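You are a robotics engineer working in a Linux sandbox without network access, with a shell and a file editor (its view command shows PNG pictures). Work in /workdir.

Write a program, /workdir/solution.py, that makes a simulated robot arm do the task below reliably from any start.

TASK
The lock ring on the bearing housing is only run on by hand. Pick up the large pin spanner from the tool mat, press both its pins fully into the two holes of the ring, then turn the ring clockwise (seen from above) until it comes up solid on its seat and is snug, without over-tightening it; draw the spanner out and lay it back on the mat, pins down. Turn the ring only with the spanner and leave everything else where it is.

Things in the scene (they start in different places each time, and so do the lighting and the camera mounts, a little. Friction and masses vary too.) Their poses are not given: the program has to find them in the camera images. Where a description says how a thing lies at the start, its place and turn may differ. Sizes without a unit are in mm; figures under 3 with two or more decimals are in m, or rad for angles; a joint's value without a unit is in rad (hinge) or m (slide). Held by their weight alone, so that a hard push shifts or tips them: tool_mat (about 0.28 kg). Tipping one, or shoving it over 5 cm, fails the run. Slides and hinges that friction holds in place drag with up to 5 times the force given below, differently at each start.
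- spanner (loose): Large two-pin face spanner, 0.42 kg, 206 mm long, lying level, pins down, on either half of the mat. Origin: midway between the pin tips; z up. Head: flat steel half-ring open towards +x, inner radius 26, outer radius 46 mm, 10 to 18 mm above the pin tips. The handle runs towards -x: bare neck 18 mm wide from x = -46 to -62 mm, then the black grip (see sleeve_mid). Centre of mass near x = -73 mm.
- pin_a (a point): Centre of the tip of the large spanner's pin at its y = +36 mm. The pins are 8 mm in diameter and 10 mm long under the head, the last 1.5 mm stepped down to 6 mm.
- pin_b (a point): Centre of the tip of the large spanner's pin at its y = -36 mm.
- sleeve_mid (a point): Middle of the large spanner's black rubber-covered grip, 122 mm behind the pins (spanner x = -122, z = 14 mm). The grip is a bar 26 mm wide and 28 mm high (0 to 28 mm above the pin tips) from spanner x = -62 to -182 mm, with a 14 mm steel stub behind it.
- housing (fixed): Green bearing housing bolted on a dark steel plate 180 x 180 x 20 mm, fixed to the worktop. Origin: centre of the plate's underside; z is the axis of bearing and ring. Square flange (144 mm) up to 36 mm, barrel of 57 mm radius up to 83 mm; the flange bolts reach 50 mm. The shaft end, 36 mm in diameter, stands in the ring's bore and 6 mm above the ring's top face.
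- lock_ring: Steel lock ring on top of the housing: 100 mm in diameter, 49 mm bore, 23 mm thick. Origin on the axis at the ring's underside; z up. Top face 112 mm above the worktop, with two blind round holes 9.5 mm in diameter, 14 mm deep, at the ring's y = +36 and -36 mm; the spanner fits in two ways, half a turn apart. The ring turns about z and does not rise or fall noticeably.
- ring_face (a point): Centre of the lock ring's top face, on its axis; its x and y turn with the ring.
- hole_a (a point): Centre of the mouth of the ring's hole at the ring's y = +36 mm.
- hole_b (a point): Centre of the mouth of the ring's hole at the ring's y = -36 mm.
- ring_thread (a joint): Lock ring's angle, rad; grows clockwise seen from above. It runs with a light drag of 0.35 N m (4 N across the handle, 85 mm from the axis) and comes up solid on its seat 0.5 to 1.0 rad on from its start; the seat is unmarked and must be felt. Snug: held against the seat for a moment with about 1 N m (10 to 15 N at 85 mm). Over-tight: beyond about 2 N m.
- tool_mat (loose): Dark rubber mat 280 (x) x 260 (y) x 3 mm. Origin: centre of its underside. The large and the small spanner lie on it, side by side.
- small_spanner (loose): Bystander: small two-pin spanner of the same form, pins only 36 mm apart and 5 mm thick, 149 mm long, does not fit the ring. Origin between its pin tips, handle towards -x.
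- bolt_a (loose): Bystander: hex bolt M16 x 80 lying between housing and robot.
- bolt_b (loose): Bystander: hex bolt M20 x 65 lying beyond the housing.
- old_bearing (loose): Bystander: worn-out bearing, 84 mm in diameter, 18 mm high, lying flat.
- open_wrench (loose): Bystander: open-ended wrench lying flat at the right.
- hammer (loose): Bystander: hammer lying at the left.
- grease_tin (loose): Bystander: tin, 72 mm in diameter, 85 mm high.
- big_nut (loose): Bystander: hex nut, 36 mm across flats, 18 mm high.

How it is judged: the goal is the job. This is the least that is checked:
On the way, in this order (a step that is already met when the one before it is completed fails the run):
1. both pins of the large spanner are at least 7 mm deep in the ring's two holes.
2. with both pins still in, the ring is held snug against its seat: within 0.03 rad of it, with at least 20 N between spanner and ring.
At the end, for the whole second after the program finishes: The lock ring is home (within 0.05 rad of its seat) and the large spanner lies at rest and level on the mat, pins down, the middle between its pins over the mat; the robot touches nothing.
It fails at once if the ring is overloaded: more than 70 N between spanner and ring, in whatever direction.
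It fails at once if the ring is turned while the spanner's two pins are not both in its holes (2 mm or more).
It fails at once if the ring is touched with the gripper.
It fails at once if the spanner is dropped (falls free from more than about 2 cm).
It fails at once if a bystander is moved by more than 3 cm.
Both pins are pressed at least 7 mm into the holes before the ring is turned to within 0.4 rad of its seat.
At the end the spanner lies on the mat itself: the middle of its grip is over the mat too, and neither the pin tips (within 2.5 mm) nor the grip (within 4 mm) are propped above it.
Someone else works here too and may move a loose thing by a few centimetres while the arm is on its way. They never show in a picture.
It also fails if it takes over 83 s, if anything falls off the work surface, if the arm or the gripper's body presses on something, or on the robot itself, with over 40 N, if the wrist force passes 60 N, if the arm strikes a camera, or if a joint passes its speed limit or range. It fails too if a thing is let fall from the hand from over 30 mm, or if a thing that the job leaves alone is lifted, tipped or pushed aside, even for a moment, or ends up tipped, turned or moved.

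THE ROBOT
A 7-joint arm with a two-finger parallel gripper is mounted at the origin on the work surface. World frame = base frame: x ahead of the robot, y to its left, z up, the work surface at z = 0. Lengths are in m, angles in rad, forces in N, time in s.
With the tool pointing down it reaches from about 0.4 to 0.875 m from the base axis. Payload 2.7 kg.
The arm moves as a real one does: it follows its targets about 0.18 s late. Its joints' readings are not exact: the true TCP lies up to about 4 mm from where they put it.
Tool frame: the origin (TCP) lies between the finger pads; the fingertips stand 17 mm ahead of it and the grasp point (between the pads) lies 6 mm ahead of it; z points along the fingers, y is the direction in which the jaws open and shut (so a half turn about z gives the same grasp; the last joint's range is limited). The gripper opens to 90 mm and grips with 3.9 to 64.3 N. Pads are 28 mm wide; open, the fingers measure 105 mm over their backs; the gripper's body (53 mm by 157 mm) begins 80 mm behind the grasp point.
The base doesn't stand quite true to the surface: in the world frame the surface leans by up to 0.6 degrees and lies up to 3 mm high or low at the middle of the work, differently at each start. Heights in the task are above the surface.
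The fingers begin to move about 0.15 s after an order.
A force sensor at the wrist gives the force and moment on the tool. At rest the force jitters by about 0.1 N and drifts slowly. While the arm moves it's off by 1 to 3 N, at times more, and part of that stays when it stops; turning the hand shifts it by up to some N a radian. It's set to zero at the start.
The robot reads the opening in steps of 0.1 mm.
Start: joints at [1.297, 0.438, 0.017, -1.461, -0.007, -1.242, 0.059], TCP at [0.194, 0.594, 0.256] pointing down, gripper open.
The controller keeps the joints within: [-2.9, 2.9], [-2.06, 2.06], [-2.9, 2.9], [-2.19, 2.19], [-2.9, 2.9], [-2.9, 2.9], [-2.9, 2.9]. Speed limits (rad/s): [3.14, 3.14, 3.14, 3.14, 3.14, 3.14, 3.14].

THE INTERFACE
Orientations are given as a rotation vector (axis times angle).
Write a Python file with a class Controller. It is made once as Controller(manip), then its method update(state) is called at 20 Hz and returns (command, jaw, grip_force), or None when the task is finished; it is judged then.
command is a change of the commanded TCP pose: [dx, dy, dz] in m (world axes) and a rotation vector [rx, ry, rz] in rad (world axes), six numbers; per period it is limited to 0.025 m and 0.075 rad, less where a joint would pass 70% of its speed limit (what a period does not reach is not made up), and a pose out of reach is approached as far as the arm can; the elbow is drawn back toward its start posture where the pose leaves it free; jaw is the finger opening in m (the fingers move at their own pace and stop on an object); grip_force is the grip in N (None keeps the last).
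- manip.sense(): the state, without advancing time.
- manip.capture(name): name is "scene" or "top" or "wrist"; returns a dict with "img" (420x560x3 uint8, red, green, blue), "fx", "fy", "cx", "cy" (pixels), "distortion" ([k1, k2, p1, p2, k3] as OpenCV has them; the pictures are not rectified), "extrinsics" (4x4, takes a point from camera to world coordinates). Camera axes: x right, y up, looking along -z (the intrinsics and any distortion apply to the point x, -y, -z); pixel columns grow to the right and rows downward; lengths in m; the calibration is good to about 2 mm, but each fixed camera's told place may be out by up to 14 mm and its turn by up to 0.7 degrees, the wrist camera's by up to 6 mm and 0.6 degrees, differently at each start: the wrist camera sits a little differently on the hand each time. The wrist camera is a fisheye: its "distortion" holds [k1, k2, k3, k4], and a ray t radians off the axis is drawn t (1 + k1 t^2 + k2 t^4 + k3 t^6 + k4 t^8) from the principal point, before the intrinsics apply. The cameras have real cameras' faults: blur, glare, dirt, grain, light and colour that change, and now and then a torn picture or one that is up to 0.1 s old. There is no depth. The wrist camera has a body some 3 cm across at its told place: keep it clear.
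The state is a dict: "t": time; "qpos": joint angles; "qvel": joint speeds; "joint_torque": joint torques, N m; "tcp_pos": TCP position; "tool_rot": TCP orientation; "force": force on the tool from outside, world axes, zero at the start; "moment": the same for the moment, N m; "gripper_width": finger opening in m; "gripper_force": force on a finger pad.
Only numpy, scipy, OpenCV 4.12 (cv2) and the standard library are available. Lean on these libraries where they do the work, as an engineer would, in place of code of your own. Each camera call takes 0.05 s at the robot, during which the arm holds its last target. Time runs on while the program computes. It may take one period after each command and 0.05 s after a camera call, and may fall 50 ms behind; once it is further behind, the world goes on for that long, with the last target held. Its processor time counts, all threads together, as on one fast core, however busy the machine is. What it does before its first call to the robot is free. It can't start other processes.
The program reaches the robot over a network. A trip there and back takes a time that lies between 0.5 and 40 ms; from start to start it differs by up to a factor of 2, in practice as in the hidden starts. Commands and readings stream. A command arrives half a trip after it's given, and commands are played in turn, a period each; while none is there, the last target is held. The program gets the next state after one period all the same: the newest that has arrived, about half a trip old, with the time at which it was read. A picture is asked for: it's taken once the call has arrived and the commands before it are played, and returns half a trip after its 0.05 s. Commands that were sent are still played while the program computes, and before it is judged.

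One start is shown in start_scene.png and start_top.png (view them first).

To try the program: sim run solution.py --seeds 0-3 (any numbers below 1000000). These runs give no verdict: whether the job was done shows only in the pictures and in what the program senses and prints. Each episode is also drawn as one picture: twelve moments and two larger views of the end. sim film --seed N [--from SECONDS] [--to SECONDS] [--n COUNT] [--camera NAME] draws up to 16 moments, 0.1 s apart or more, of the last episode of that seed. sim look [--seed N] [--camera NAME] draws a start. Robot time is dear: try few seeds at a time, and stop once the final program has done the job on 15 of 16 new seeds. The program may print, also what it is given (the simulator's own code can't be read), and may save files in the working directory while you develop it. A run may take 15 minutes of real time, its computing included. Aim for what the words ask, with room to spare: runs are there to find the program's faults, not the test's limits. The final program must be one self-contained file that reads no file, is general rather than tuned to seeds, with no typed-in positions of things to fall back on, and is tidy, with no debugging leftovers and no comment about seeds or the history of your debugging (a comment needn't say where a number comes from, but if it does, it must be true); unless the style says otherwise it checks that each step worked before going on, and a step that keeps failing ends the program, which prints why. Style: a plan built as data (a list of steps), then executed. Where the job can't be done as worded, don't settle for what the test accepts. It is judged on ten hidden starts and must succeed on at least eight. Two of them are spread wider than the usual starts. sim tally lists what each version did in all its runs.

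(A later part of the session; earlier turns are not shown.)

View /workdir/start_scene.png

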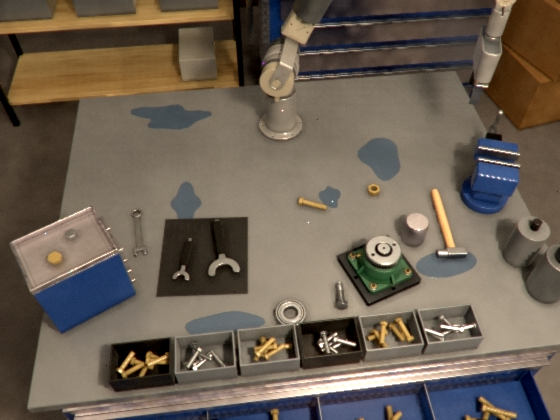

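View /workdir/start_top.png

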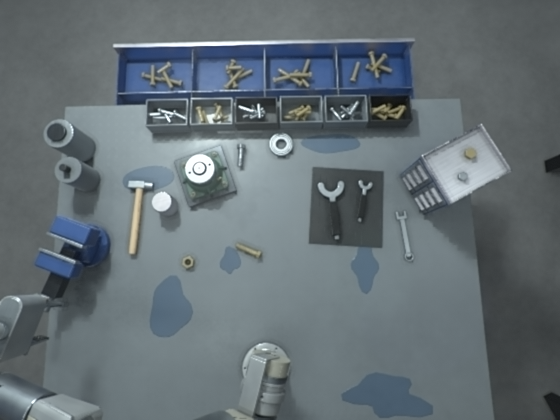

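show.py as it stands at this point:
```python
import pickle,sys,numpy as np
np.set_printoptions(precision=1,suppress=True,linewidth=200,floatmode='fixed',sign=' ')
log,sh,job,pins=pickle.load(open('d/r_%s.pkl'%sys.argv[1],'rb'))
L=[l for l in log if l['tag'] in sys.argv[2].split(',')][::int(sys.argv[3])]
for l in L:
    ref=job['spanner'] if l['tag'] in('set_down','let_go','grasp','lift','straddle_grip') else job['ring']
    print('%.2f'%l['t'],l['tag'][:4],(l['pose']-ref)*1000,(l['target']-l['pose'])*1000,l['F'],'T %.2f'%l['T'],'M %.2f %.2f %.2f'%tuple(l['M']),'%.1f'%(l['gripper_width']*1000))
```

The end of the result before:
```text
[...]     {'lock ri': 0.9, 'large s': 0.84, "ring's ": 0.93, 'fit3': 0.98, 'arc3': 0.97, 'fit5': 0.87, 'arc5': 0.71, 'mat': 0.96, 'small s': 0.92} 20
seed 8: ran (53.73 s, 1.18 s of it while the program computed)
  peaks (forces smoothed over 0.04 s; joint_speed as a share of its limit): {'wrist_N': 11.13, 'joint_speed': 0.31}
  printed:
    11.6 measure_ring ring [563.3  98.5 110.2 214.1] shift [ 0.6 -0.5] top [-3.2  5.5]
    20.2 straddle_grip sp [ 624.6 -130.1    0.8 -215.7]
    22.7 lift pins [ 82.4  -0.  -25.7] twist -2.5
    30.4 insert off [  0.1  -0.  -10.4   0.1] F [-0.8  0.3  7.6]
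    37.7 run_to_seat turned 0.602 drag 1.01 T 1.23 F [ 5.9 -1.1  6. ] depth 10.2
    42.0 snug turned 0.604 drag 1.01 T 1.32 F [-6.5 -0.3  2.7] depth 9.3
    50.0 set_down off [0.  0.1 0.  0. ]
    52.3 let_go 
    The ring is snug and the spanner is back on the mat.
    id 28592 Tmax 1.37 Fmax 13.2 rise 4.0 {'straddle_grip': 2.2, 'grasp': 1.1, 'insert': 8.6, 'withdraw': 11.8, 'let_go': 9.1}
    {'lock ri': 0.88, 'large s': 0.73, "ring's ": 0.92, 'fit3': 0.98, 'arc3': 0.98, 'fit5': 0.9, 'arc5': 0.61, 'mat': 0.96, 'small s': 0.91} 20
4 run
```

```bash
cd /workdir; python3 show.py 28592 run_to_seat,snug,withdraw 3 ; python3 show.py 5924 run_to_seat 1 | tail -5; python3 show.py 5924 snug 2;  python3 show.py 96462 withdraw 2
python3 -c "
import cv2,numpy as np,pickle
log,sh,*_=pickle.load(open('d/r_65126.pkl','rb'))
ims=[cv2.putText(c['img'][...,::-1].copy(),t,(5,20),0,.7,(0,255,255),2) for t,n,c in sh[2::2]][:6]
log,sh,*_=pickle.load(open('d/r_28592.pkl','rb'))
ims+=[cv2.putText(c['img'][...,::-1].copy(),t,(5,20),0,.7,(0,255,255),2) for t,n,c in sh[2::2]][4:7]
cv2.imwrite('m.png',np.vstack([np.hstack(ims[i*3:i*3+3]) for i in range(3)]))"
```

View /workdir/m.png

```text
30.45 run_ [  0.1  -0.0 -10.4   0.1] [ -0.4  -0.3  -1.1 -12.6] [-0.8  0.3  7.6] T 0.00 M 0.09 0.18 0.02 25.6
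30.60 run_ [  0.1  -0.1 -10.3  -1.1] [ -0.4  -0.3  -0.7 -48.9] [ 0.3 -0.8  6.7] T 0.07 M -0.08 -0.05 0.04 25.6
30.75 run_ [  0.1  -0.2 -10.3 -26.7] [ -0.3  -0.1  -0.4 -60.8] [ 4.3 -1.3  6.1] T 0.43 M -0.26 -0.86 0.37 25.6
30.90 run_ [  0.1  -0.5 -10.4 -58.4] [ -0.1   0.2   0.2 -66.6] [ 4.4 -2.3  9.1] T 1.03 M -0.37 -0.86 0.93 25.6
31.05 run_ [  0.1  -0.5 -10.3 -98.2] [ -0.0   0.2   0.7 -64.4] [ 2.8 -2.2  7.4] T 1.04 M -0.44 -0.49 0.94 25.6
31.20 run_ [   0.1   -0.5  -10.2 -137.7] [  0.1   0.1   0.7 -62.3] [ 3.8 -2.5  1.7] T 1.03 M -0.57 -0.89 0.92 25.6
31.35 run_ [   0.1   -0.4   -9.8 -176.2] [  0.2   0.1   0.1 -61.3] [ 4.3 -3.0 -1.2] T 1.04 M -0.60 -0.92 0.91 25.6
31.50 run_ [   0.1   -0.5   -9.9 -213.6] [  0.4   0.1  -0.1 -61.4] [ 4.5 -2.5 -0.9] T 1.04 M -0.56 -0.90 0.94 25.6
31.65 run_ [   0.1   -0.4   -9.8 -251.7] [  0.6   0.1  -0.5 -60.8] [ 3.9 -2.5 -1.5] T 1.03 M -0.60 -0.81 0.92 25.6
31.80 run_ [   0.1   -0.4   -9.7 -289.4] [  0.7   0.1  -0.9 -60.6] [ 3.3 -2.9 -1.7] T 1.04 M -0.65 -0.68 0.91 25.6
31.95 run_ [   0.0   -0.4   -9.7 -326.9] [  0.9   0.0  -1.2 -56.1] [ 3.2 -2.7 -1.6] T 1.03 M -0.67 -0.67 0.91 25.6
32.10 run_ [   0.0   -0.4   -9.8 -362.6] [  1.0   0.0  -1.5 -42.5] [ 3.6 -2.8 -1.4] T 1.02 M -0.65 -0.82 0.90 25.6
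32.25 run_ [  -0.0   -0.4   -9.9 -390.7] [  1.2  -0.0  -1.5 -29.2] [ 2.9 -3.0  0.4] T 1.01 M -0.70 -0.66 0.88 25.6
32.40 run_ [  -0.1   -0.4  -10.2 -410.5] [  1.2  -0.0  -1.2 -19.3] [ 0.2 -2.7  2.9] T 1.02 M -0.65 -0.22 0.91 25.6
32.55 run_ [  -0.1   -0.5  -10.4 -424.3] [  1.2   0.0  -0.9 -12.1] [-2.3 -1.4  3.8] T 1.03 M -0.36 0.24 0.97 25.6
32.70 run_ [  -0.1   -0.6  -10.4 -433.6] [ 1.1  0.2 -0.6 -7.9] [-4.3  0.5  4.3] T 1.02 M 0.07 0.67 1.04 25.6
32.85 run_ [  -0.1   -0.5  -10.5 -440.5] [ 0.9  0.1 -0.3 -6.1] [-4.3 -1.5  4.4] T 1.02 M -0.27 0.68 0.95 25.6
33.00 run_ [  -0.0   -0.2  -10.6 -446.0] [ 0.7 -0.2  0.2 -5.7] [-3.3 -4.9  5.3] T 1.02 M -1.02 0.46 0.82 25.6
33.15 run_ [  -0.1   -0.2  -10.7 -450.9] [ 0.7 -0.1  0.7 -5.9] [-3.1 -4.3  7.9] T 1.01 M -0.91 0.51 0.82 25.6
33.30 run_ [  -0.1   -0.2  -10.7 -455.8] [ 0.6 -0.1  1.5 -6.1] [-2.7 -4.0 10.0] T 1.01 M -0.83 0.47 0.84 25.6
33.45 run_ [  -0.1   -0.2  -10.8 -460.8] [ 0.5 -0.1  2.3 -6.2] [-3.8 -4.4 10.5] T 1.02 M -0.85 0.68 0.83 25.6
33.60 run_ [  -0.1   -0.2  -10.8 -465.9] [ 0.3 -0.1  3.1 -6.3] [-4.5 -4.6 10.8] T 1.01 M -0.87 0.83 0.82 25.6
33.75 run_ [  -0.1   -0.2  -10.8 -470.9] [ 0.1 -0.1  4.0 -6.4] [-5.2 -4.7 11.0] T 1.01 M -0.84 0.98 0.81 25.6
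33.90 run_ [  -0.1   -0.2  -10.7 -475.8] [-0.1 -0.1  4.6 -6.6] [-3.6 -4.3  5.9] T 1.01 M -0.85 0.57 0.83 25.6
34.05 run_ [  -0.0   -0.2  -10.4 -480.6] [-0.2 -0.1  4.5 -6.9] [-2.1 -4.4  2.2] T 1.02 M -0.81 0.27 0.83 25.6
34.20 run_ [   0.2   -0.2   -9.0 -485.3] [-0.4 -0.2  2.6 -7.4] [-0.2 -4.4 -6.2] T 1.02 M -0.95 0.19 0.84 25.6
34.35 run_ [   0.2   -0.2   -7.2 -489.7] [-0.4 -0.2 -0.3 -8.1] [ 0.0 -3.8 -6.1] T 1.00 M -0.86 0.21 0.84 25.6
34.50 run_ [   0.2   -0.2   -6.4 -494.2] [-0.5 -0.2 -2.5 -8.7] [-1.1 -3.7 -6.3] T 0.99 M -0.89 0.42 0.83 25.6
34.65 run_ [   0.2   -0.2   -6.5 -498.4] [-0.4 -0.2 -3.9 -9.7] [-0.5 -3.2 -6.1] T 1.00 M -0.77 0.29 0.86 25.6
34.80 run_ [   0.2   -0.1   -6.6 -504.2] [-0.5 -0.3 -5.1 -9.1] [-3.2 -4.6 -4.5] T 1.00 M -1.09 0.78 0.80 25.6
34.95 run_ [   0.2   -0.1   -7.0 -509.6] [-0.6 -0.3 -5.8 -8.7] [-4.4 -5.0 -1.6] T 1.01 M -1.21 0.99 0.80 25.6
35.10 run_ [   0.1   -0.1   -7.4 -514.7] [-0.8 -0.4 -6.2 -8.8] [-5.3 -5.2  1.2] T 1.02 M -1.30 1.09 0.79 25.6
35.25 run_ [   0.1   -0.0   -7.7 -519.9] [-1.1 -0.4 -6.3 -8.8] [-6.0 -5.5  3.2] T 1.01 M -1.28 1.13 0.78 25.6
35.40 run_ [   0.1   -0.0   -8.0 -525.0] [-1.4 -0.4 -6.3 -8.8] [-6.3 -5.7  5.0] T 1.02 M -1.27 1.11 0.78 25.6
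35.55 run_ [   0.0    0.0   -8.3 -530.2] [-1.7 -0.5 -6.1 -8.8] [-6.2 -5.8  6.5] T 1.01 M -1.22 1.05 0.77 25.6
35.70 run_ [   0.0    0.0   -8.6 -535.2] [-2.0 -0.5 -5.9 -8.9] [-5.9 -5.6  6.3] T 1.02 M -1.18 0.93 0.78 25.6
35.85 run_ [   0.0    0.0   -8.8 -540.3] [-2.3 -0.5 -5.6 -8.9] [-5.2 -5.4  6.7] T 1.01 M -1.14 0.79 0.78 25.6
36.00 run_ [   0.0    0.0   -9.0 -545.4] [-2.5 -0.5 -5.4 -9.0] [-4.7 -5.2  6.6] T 1.01 M -1.10 0.68 0.79 25.6
36.15 run_ [  -0.0    0.0   -9.1 -550.4] [-2.7 -0.6 -5.1 -9.1] [-4.3 -5.1  6.6] T 1.01 M -1.07 0.57 0.79 25.6
36.30 run_ [  -0.0   -0.0   -9.2 -555.5] [-2.9 -0.6 -4.9 -9.2] [-3.8 -5.0  6.6] T 1.01 M -1.03 0.47 0.80 25.6
36.45 run_ [  -0.0   -0.0   -9.3 -560.6] [-3.0 -0.6 -4.6 -9.3] [-3.6 -4.6  6.7] T 1.00 M -1.01 0.41 0.81 25.6
36.60 run_ [  -0.0   -0.0   -9.3 -565.7] [-3.1 -0.6 -4.4 -9.3] [-3.0 -4.6  6.3] T 1.01 M -0.99 0.33 0.82 25.6
36.75 run_ [  -0.0   -0.0   -9.4 -570.8] [-3.2 -0.6 -4.2 -9.4] [-2.5 -4.4  6.6] T 1.01 M -0.95 0.26 0.82 25.6
36.90 run_ [  -0.0   -0.0   -9.4 -576.0] [-3.2 -0.6 -4.0 -9.3] [-2.7 -4.5  6.5] T 1.01 M -0.95 0.22 0.82 25.6
37.05 run_ [  -0.0   -0.0   -9.5 -581.3] [-3.3 -0.6 -3.7 -9.1] [-2.3 -4.6  6.8] T 1.01 M -0.95 0.18 0.82 25.6
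37.20 run_ [  -0.1   -0.1   -9.8 -586.4] [-3.2 -0.6 -3.2 -9.2] [ 0.2 -3.4  6.7] T 1.01 M -0.73 -0.37 0.87 25.6
37.35 run_ [  -0.1   -0.2  -10.0 -591.6] [-3.1 -0.5 -2.6 -9.1] [ 2.8 -2.4  6.2] T 1.00 M -0.52 -0.95 0.90 25.6
37.50 run_ [  -0.2   -0.2  -10.1 -596.8] [-2.9 -0.5 -2.2 -9.0] [ 5.2 -1.4  6.1] T 1.01 M -0.31 -1.46 0.95 25.6
37.65 run_ [  -0.2   -0.3  -10.2 -601.3] [-2.6 -0.5 -1.8  4.0] [ 5.7 -1.2  6.1] T 1.13 M -0.25 -1.59 1.08 25.6
37.80 snug [  -0.3   -0.4  -10.2 -603.3] [-2.3 -0.5 -1.4  6.3] [ 5.5 -1.7  6.4] T 1.34 M -0.32 -1.55 1.26 25.6
37.95 snug [  -0.3   -0.3  -10.4 -602.1] [-2.2 -0.7 -0.8  5.7] [ 3.3 -2.8  7.6] T 1.28 M -0.61 -1.14 1.16 25.6
38.10 snug [  -0.2   -0.2  -10.1 -600.7] [-2.2 -0.8 -0.7  4.1] [ 4.8 -2.5  5.1] T 1.13 M -0.59 -1.32 1.03 25.6
38.25 snug [  -0.2   -0.2   -9.9 -600.7] [-1.9 -0.9 -0.8  3.7] [ 5.4 -2.4  4.0] T 1.13 M -0.57 -1.43 1.03 25.6
38.40 snug [  -0.2   -0.2   -9.9 -600.8] [-1.7 -1.0 -0.7  3.4] [ 5.8 -2.3  3.9] T 1.13 M -0.56 -1.49 1.03 25.6
38.55 snug [  -0.2   -0.2   -9.9 -600.9] [-1.4 -1.1 -0.5  3.1] [ 5.9 -2.0  4.1] T 1.13 M -0.54 -1.54 1.04 25.6
38.70 snug [  -0.2   -0.2  -10.0 -601.0] [-1.1 -1.2 -0.3  2.7] [ 6.1 -1.9  4.4] T 1.12 M -0.51 -1.59 1.04 25.6
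38.85 snug [  -0.2   -0.2  -10.0 -601.1] [-0.8 -1.3 -0.1  2.3] [ 6.2 -1.6  4.7] T 1.12 M -0.47 -1.63 1.05 25.6
39.00 snug [  -0.2   -0.2  -10.0 -601.2] [-0.5 -1.5  0.1  1.9] [ 6.4 -1.3  4.8] T 1.12 M -0.42 -1.69 1.06 25.6
39.15 snug [  -0.3   -0.3  -10.1 -601.3] [-0.1 -1.6  0.4  1.6] [ 6.7 -1.0  4.8] T 1.10 M -0.33 -1.75 1.06 25.6
39.30 snug [  -0.3   -0.3  -10.1 -601.7] [ 0.2 -1.7  0.6  1.5] [ 7.1 -0.8  4.9] T 1.13 M -0.25 -1.81 1.09 25.6
39.45 snug [  -0.3   -0.3  -10.1 -602.1] [ 0.6 -1.8  0.9  1.5] [ 7.3 -0.3  5.0] T 1.14 M -0.16 -1.89 1.12 25.6
39.60 snug [  -0.3   -0.3  -10.2 -602.4] [ 1.0 -1.9  1.2  1.4] [ 7.4 -0.1  4.8] T 1.15 M -0.11 -1.93 1.15 25.6
39.75 snug [  -0.3   -0.4   -9.9 -602.3] [ 1.3 -2.0  1.1  0.8] [ 6.6 -0.1  3.5] T 1.13 M -0.04 -1.68 1.12 25.6
39.90 snug [  -0.3   -0.4   -9.8 -602.5] [ 1.6 -2.1  1.0  0.7] [ 6.3  0.0  2.8] T 1.15 M -0.02 -1.59 1.15 25.6
40.05 snug [  -0.2   -0.4   -9.7 -602.7] [ 1.8 -2.2  0.9  0.6] [ 5.9 -0.0  2.4] T 1.17 M -0.01 -1.48 1.16 25.6
40.20 snug [  -0.2   -0.4   -9.7 -602.9] [ 2.1 -2.3  0.8  0.5] [ 5.6 -0.1  2.0] T 1.18 M -0.02 -1.39 1.18 25.6
40.35 snug [  -0.2   -0.4   -9.7 -603.0] [ 2.3 -2.4  0.6  0.4] [ 5.1 -0.1  1.8] T 1.20 M -0.02 -1.28 1.19 25.6
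40.50 snug [  -0.2   -0.4   -9.6 -603.2] [ 2.5 -2.5  0.5  0.4] [ 4.7 -0.3  1.7] T 1.22 M -0.03 -1.19 1.21 25.6
40.65 snug [  -0.2   -0.5   -9.2 -603.1] [ 2.6 -2.5 -0.2  0.0] [ 3.4  0.7 -1.0] T 1.15 M 0.30 -0.81 1.18 25.6
40.80 snug [  -0.1   -0.6   -8.6 -602.6] [ 2.5 -2.4 -1.5 -1.0] [ 1.1  1.7 -4.2] T 1.04 M 0.45 -0.13 1.12 25.6
40.95 snug [  -0.0   -0.6   -8.4 -602.5] [ 2.5 -2.4 -2.6 -1.9] [-2.2  2.1 -4.6] T 1.02 M 0.47 0.60 1.11 25.6
41.10 snug [  -0.1   -0.6   -9.0 -602.7] [ 2.3 -2.3 -2.5 -2.5] [-6.9  1.5  0.9] T 1.07 M 0.40 1.39 1.13 25.6
41.25 snug [  -0.2   -0.6   -9.3 -602.9] [ 2.0 -2.1 -2.3 -2.7] [-7.2  1.5  2.9] T 1.10 M 0.37 1.32 1.17 25.6
41.40 snug [  -0.2   -0.6   -9.3 -603.3] [ 1.7 -2.0 -2.4 -2.7] [-6.9  1.0  2.9] T 1.16 M 0.30 1.29 1.21 25.6
41.55 snug [  -0.2   -0.6   -9.3 -603.7] [ 1.3 -1.8 -2.5 -2.5] [-6.8  0.7  2.8] T 1.22 M 0.25 1.24 1.25 25.6
41.70 snug [  -0.2   -0.6   -9.3 -604.0] [ 1.0 -1.7 -2.6 -2.3] [-6.8  0.4  2.8] T 1.26 M 0.20 1.21 1.28 25.6
41.85 snug [  -0.2   -0.6   -9.3 -604.1] [ 0.7 -1.5 -2.7 -2.0] [-6.5  0.1  2.8] T 1.29 M 0.14 1.19 1.29 25.6
42.00 with [  -0.2   -0.6   -9.3 -604.2] [ 0.5 -1.5 -2.8 -1.1] [-6.5 -0.3  2.7] T 1.32 M 0.09 1.17 1.30 25.6
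42.15 with [  -0.2   -0.6   -9.3 -604.0] [ 0.5 -1.5 -2.8  6.4] [-6.5 -0.6  2.7] T 1.32 M 0.03 1.17 1.29 25.6
42.30 with [  -0.2   -0.6   -9.4 -603.1] [ 0.5 -1.5 -2.8 16.1] [-7.4 -0.8  2.9] T 1.25 M 0.01 1.35 1.22 25.6
42.45 with [  -0.0   -0.3   -9.4 -597.8] [ 0.3 -1.8 -2.7 15.8] [-10.1  -1.4   4.0] T 0.80 M -0.21 1.97 0.74 25.6
42.60 with [   0.1   -0.1   -9.6 -592.2] [ 0.2 -2.0 -2.5 10.2] [-8.8  0.0  2.1] T 0.35 M 0.05 1.75 0.35 25.6
42.75 with [   0.2   -0.1   -9.7 -589.8] [-0.2 -1.9 -1.0  8.4] [-8.5  0.2  1.8] T 0.31 M 0.08 1.72 0.32 25.6
42.90 with [   0.2   -0.1   -9.7 -589.3] [-0.8 -1.7  1.3  8.9] [-8.7  0.2  1.9] T 0.31 M 0.07 1.75 0.32 25.6
43.05 with [   0.2   -0.2   -9.6 -588.9] [-1.1 -1.4  3.5  9.4] [-6.4  1.8  0.8] T 0.23 M 0.35 1.28 0.30 25.6
43.20 with [  -0.0   -0.5   -9.3 -587.5] [-1.1 -1.0  5.4  8.5] [-3.6  2.5 -0.9] T 0.13 M 0.47 0.77 0.24 25.6
43.35 with [  -0.0   -0.7   -6.0 -583.6] [-1.2 -0.6  4.4  4.9] [-3.1  3.2 -1.3] T 0.11 M 0.63 0.70 0.25 25.6
43.50 with [  -0.0   -1.0   -2.5 -581.4] [-1.2 -0.2  3.1  3.1] [-1.9  3.5 -1.3] T 0.09 M 0.78 0.39 0.24 25.6
43.65 with [  -0.7   -2.0    0.1 -579.7] [-0.5  0.8  2.8  1.3] [-0.2 -0.3 -0.2] T 0.02 M -0.04 -0.06 0.01 25.6
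43.80 with [  -2.0   -2.1    1.8 -579.2] [ 0.8  1.0  3.4  0.7] [-0.3  0.3 -0.1] T -0.01 M -0.00 -0.01 -0.00 25.6
43.95 with [  -2.7   -2.2    3.6 -578.7] [ 1.5  1.0  3.8  0.2] [-0.6 -0.2 -0.3] T 0.01 M -0.01 0.01 0.00 25.6
46.23 run_ [  -0.4   -0.7   -9.8 -884.5] [ -0.4   0.9   0.2 -10.6] [ 5.1  3.3 -2.2] T 1.00 M 0.74 -0.95 1.15 25.6
46.27 run_ [  -0.4   -0.7   -9.8 -886.0] [ -0.3   0.9   0.1 -10.8] [ 5.0  3.2 -2.3] T 1.01 M 0.73 -0.92 1.15 25.6
46.33 run_ [  -0.4   -0.7   -9.8 -887.6] [ -0.3   0.8  -0.1 -11.0] [ 4.8  3.1 -2.3] T 1.01 M 0.71 -0.90 1.14 25.6
46.38 run_ [  -0.4   -0.7   -9.8 -889.1] [ -0.2   0.8  -0.2 -11.2] [ 4.3  3.2 -1.9] T 1.04 M 0.68 -0.80 1.18 25.6
46.42 run_ [  -0.5   -0.8   -9.8 -890.1] [-0.2  0.8 -0.3  1.9] [ 3.8  2.8 -1.8] T 1.15 M 0.65 -0.69 1.27 25.6
46.48 snug [  -0.6   -0.8   -9.9 -891.5] [-0.1  0.9 -0.4  3.4] [ 4.0  2.8 -2.0] T 1.28 M 0.67 -0.75 1.40 25.6
46.58 snug [  -0.6   -0.9   -9.8 -893.6] [ 0.0  0.9 -0.8  7.8] [ 3.1 -0.5 -2.0] T 1.67 M -0.06 -0.52 1.65 25.6
46.67 snug [  -0.6   -0.8   -9.9 -892.8] [ 0.0  0.7 -0.9  9.6] [ 3.5 -0.9 -1.6] T 1.59 M -0.15 -0.64 1.55 25.6
46.77 snug [  -0.4   -0.7   -9.7 -890.2] [-0.1  0.6 -1.4  8.3] [ 3.7 -1.3 -2.8] T 1.39 M -0.25 -0.63 1.34 25.6
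46.88 snug [  -0.3   -0.6   -9.9 -888.1] [-0.1  0.4 -1.6  6.3] [ 3.5 -1.6 -1.8] T 1.21 M -0.31 -0.68 1.14 25.6
46.98 snug [  -0.3   -0.5  -10.1 -886.5] [-0.1  0.2 -1.6  4.5] [ 3.6 -2.4 -0.5] T 1.11 M -0.45 -0.75 1.01 25.6
47.08 snug [  -0.3   -0.4  -10.2 -885.7] [-0.0  0.1 -1.6  3.3] [ 3.8 -2.9  0.3] T 1.08 M -0.57 -0.81 0.95 25.6
47.17 snug [  -0.2   -0.4  -10.3 -885.4] [ 0.0 -0.0 -1.5  2.6] [ 4.0 -3.5  1.1] T 1.09 M -0.70 -0.89 0.94 25.6
47.27 snug [  -0.3   -0.3  -10.4 -885.3] [ 0.1 -0.1 -1.4  2.2] [ 4.1 -3.8  1.8] T 1.11 M -0.81 -0.94 0.95 25.6
47.38 snug [  -0.2   -0.3  -10.4 -885.4] [ 0.2 -0.2 -1.4  2.0] [ 4.0 -4.1  2.3] T 1.13 M -0.87 -0.91 0.95 25.6
47.48 snug [  -0.3   -0.3  -10.5 -885.4] [ 0.2 -0.3 -1.3  1.8] [ 3.7 -4.5  2.5] T 1.16 M -0.94 -0.86 0.97 25.6
47.58 snug [  -0.2   -0.3  -10.5 -885.5] [ 0.3 -0.4 -1.2  1.7] [ 3.5 -4.7  2.6] T 1.18 M -1.02 -0.83 0.98 25.6
47.67 snug [  -0.3   -0.3  -10.5 -885.5] [ 0.3 -0.4 -1.2  1.5] [ 3.9 -4.1  2.6] T 1.15 M -0.90 -0.90 0.97 25.6
47.77 snug [  -0.3   -0.3  -10.5 -885.5] [ 0.4 -0.5 -1.1  1.3] [ 3.5 -4.5  2.8] T 1.16 M -0.96 -0.85 0.97 25.6
47.88 snug [  -0.3   -0.3  -10.6 -885.6] [ 0.4 -0.6 -1.0  1.2] [ 3.4 -4.9  3.0] T 1.19 M -1.04 -0.82 0.99 25.6
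47.98 snug [  -0.3   -0.3  -10.6 -885.6] [ 0.4 -0.7 -0.9  1.1] [ 3.7 -4.2  2.9] T 1.15 M -0.91 -0.90 0.98 25.6
48.08 snug [  -0.3   -0.3  -10.6 -885.6] [ 0.5 -0.7 -0.8  1.0] [ 3.4 -4.5  3.1] T 1.18 M -0.97 -0.85 0.98 25.6
48.17 snug [  -0.3   -0.3  -10.6 -885.6] [ 0.5 -0.8 -0.7  0.9] [ 3.2 -4.8  3.3] T 1.20 M -1.03 -0.81 0.99 25.6
48.27 snug [  -0.3   -0.3  -10.6 -885.7] [ 0.6 -0.9 -0.6  0.7] [ 3.6 -4.2  3.3] T 1.16 M -0.88 -0.90 0.98 25.6
48.38 snug [  -0.3   -0.3  -10.6 -885.4] [ 0.5 -0.9 -0.5  0.1] [ 2.5 -4.4  3.3] T 1.14 M -0.90 -0.66 0.96 25.6
48.48 snug [  -0.2   -0.3  -10.6 -885.2] [ 0.5 -0.9 -0.4 -0.3] [ 2.0 -4.6  3.2] T 1.14 M -0.95 -0.55 0.95 25.6
48.58 snug [  -0.3   -0.3  -10.6 -885.0] [ 0.5 -0.9 -0.4 -0.8] [ 2.2 -4.1  3.0] T 1.09 M -0.79 -0.54 0.92 25.6
48.67 snug [  -0.2   -0.3  -10.6 -885.1] [ 0.5 -0.9 -0.3 -1.1] [ 1.6 -3.9  3.0] T 1.09 M -0.80 -0.45 0.92 25.6
48.77 snug [  -0.2   -0.3  -10.6 -885.2] [ 0.5 -0.9 -0.2 -1.2] [ 1.2 -4.1  3.1] T 1.12 M -0.81 -0.36 0.94 25.6
48.88 snug [  -0.2   -0.4  -10.5 -885.4] [ 0.5 -0.9 -0.2 -1.2] [ 0.6 -4.9  3.0] T 1.19 M -0.97 -0.20 0.98 25.6
48.98 snug [  -0.2   -0.4  -10.4 -885.7] [ 0.4 -0.9 -0.3 -1.1] [ 0.3 -4.8  2.3] T 1.20 M -0.92 -0.12 1.00 25.6
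49.08 snug [  -0.2   -0.4  -10.4 -885.8] [ 0.4 -1.0 -0.2 -1.0] [-0.1 -4.8  2.3] T 1.22 M -0.91 -0.04 1.02 25.6
49.17 snug [  -0.2   -0.4  -10.4 -886.0] [ 0.4 -1.0 -0.2 -0.9] [-0.5 -4.8  2.3] T 1.24 M -0.92 0.04 1.03 25.6
49.27 snug [  -0.2   -0.4  -10.4 -886.1] [ 0.4 -1.0 -0.2 -0.8] [-1.0 -4.8  2.4] T 1.24 M -0.91 0.12 1.04 25.6
49.38 snug [  -0.2   -0.4  -10.4 -886.1] [ 0.3 -1.0 -0.1 -0.8] [-1.4 -4.8  2.4] T 1.25 M -0.93 0.21 1.04 25.6
37.34 with [  -0.1   -0.3  -10.5 -541.5] [ 0.1 -0.7 -1.1  2.0] [ 0.3 -3.0  5.0] T 1.21 M -0.60 -0.26 1.09 25.6
37.44 with [  -0.1   -0.3  -10.6 -541.2] [ 0.1 -0.7 -1.1  5.8] [-0.1 -3.2  5.4] T 1.19 M -0.65 -0.16 1.05 25.6
37.54 with [  -0.1   -0.3  -10.6 -540.8] [ 0.0 -0.7 -1.1 12.2] [-0.8 -3.3  5.7] T 1.16 M -0.68 -0.06 1.02 25.6
37.64 with [  -0.0   -0.2  -10.7 -539.7] [ 0.0 -0.8 -1.0 17.7] [-1.4 -2.9  6.5] T 1.01 M -0.67 0.05 0.89 25.6
37.74 with [   0.1    0.0  -10.8 -535.5] [-0.2 -1.0 -0.9 17.6] [-2.2 -2.8  8.6] T 0.60 M -0.76 0.31 0.48 25.6
37.84 with [   0.3    0.2  -10.9 -530.5] [-0.3 -1.3 -0.8 13.3] [-3.2 -2.6 11.5] T 0.24 M -0.90 0.60 0.13 25.6
37.94 with [   0.5    0.5  -11.0 -526.7] [-0.5 -1.5 -0.7  9.4] [-3.9 -2.9 13.4] T 0.11 M -0.99 0.74 -0.02 25.6
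38.04 with [   0.6    0.5  -11.0 -524.6] [-0.7 -1.6  0.1  7.4] [-4.3 -3.1 14.4] T 0.09 M -1.05 0.81 -0.04 25.6
38.14 with [   0.6    0.6  -11.0 -523.6] [-0.8 -1.6  1.6  6.5] [-3.9 -2.6 14.3] T 0.05 M -0.94 0.73 -0.06 25.6
38.24 with [   0.6    0.6  -11.0 -523.2] [-0.9 -1.5  3.1  6.2] [-3.3 -1.5 13.9] T 0.02 M -0.73 0.60 -0.05 25.6
38.34 with [   0.6    0.6  -11.0 -522.7] [-0.9 -1.5  4.6  5.7] [-2.0 -0.1 12.9] T -0.03 M -0.39 0.33 -0.04 25.6
38.44 with [   0.5    0.5  -10.9 -522.1] [-0.9 -1.4  6.0  5.0] [-0.6  1.5 10.5] T -0.06 M -0.01 0.02 0.01 25.6
38.54 with [  -0.1   -0.2  -10.5 -521.3] [-0.3 -0.7  7.1  4.1] [ 0.4  0.7  3.3] T -0.01 M -0.03 -0.23 0.02 25.6
38.64 with [  -0.4   -0.6   -9.4 -519.3] [ 0.1 -0.3  7.5  2.3] [ 2.5  3.4 -0.9] T 0.09 M 0.78 -0.49 0.24 25.6
38.74 with [  -0.6   -0.8   -7.3 -518.1] [ 0.5 -0.0  6.9  1.3] [ 3.8  5.7 -1.4] T 0.13 M 1.31 -0.69 0.37 25.6
38.84 with [  -0.6   -0.8   -5.5 -517.6] [ 0.7  0.1  6.5  1.2] [ 3.5  5.9 -1.2] T 0.13 M 1.33 -0.68 0.38 25.6
38.94 with [  -0.6   -0.8   -3.8 -517.0] [ 0.9  0.2  6.4  0.8] [ 3.1  5.6 -1.5] T 0.10 M 1.24 -0.62 0.34 25.6
39.04 with [  -0.7   -0.6   -2.5 -515.3] [ 1.2  0.1  6.5 -0.8] [ 3.4  4.2 -1.3] T 0.10 M 0.93 -0.75 0.28 25.6
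39.14 with [  -1.6   -0.9   -1.2 -515.5] [ 2.2  0.4  6.8 -0.4] [ 2.4  3.0 -1.1] T 0.10 M 0.73 -0.56 0.23 25.6
39.24 with [  -2.6   -1.4    0.7 -516.6] [ 3.2  1.0  6.3  0.7] [-0.1 -0.6 -0.2] T 0.05 M -0.07 0.01 0.02 25.6
39.34 with [  -1.8   -1.2    3.2 -517.0] [ 2.4  0.8  5.4  1.1] [ 0.1  0.1 -0.3] T -0.00 M 0.01 -0.03 -0.00 25.6
```

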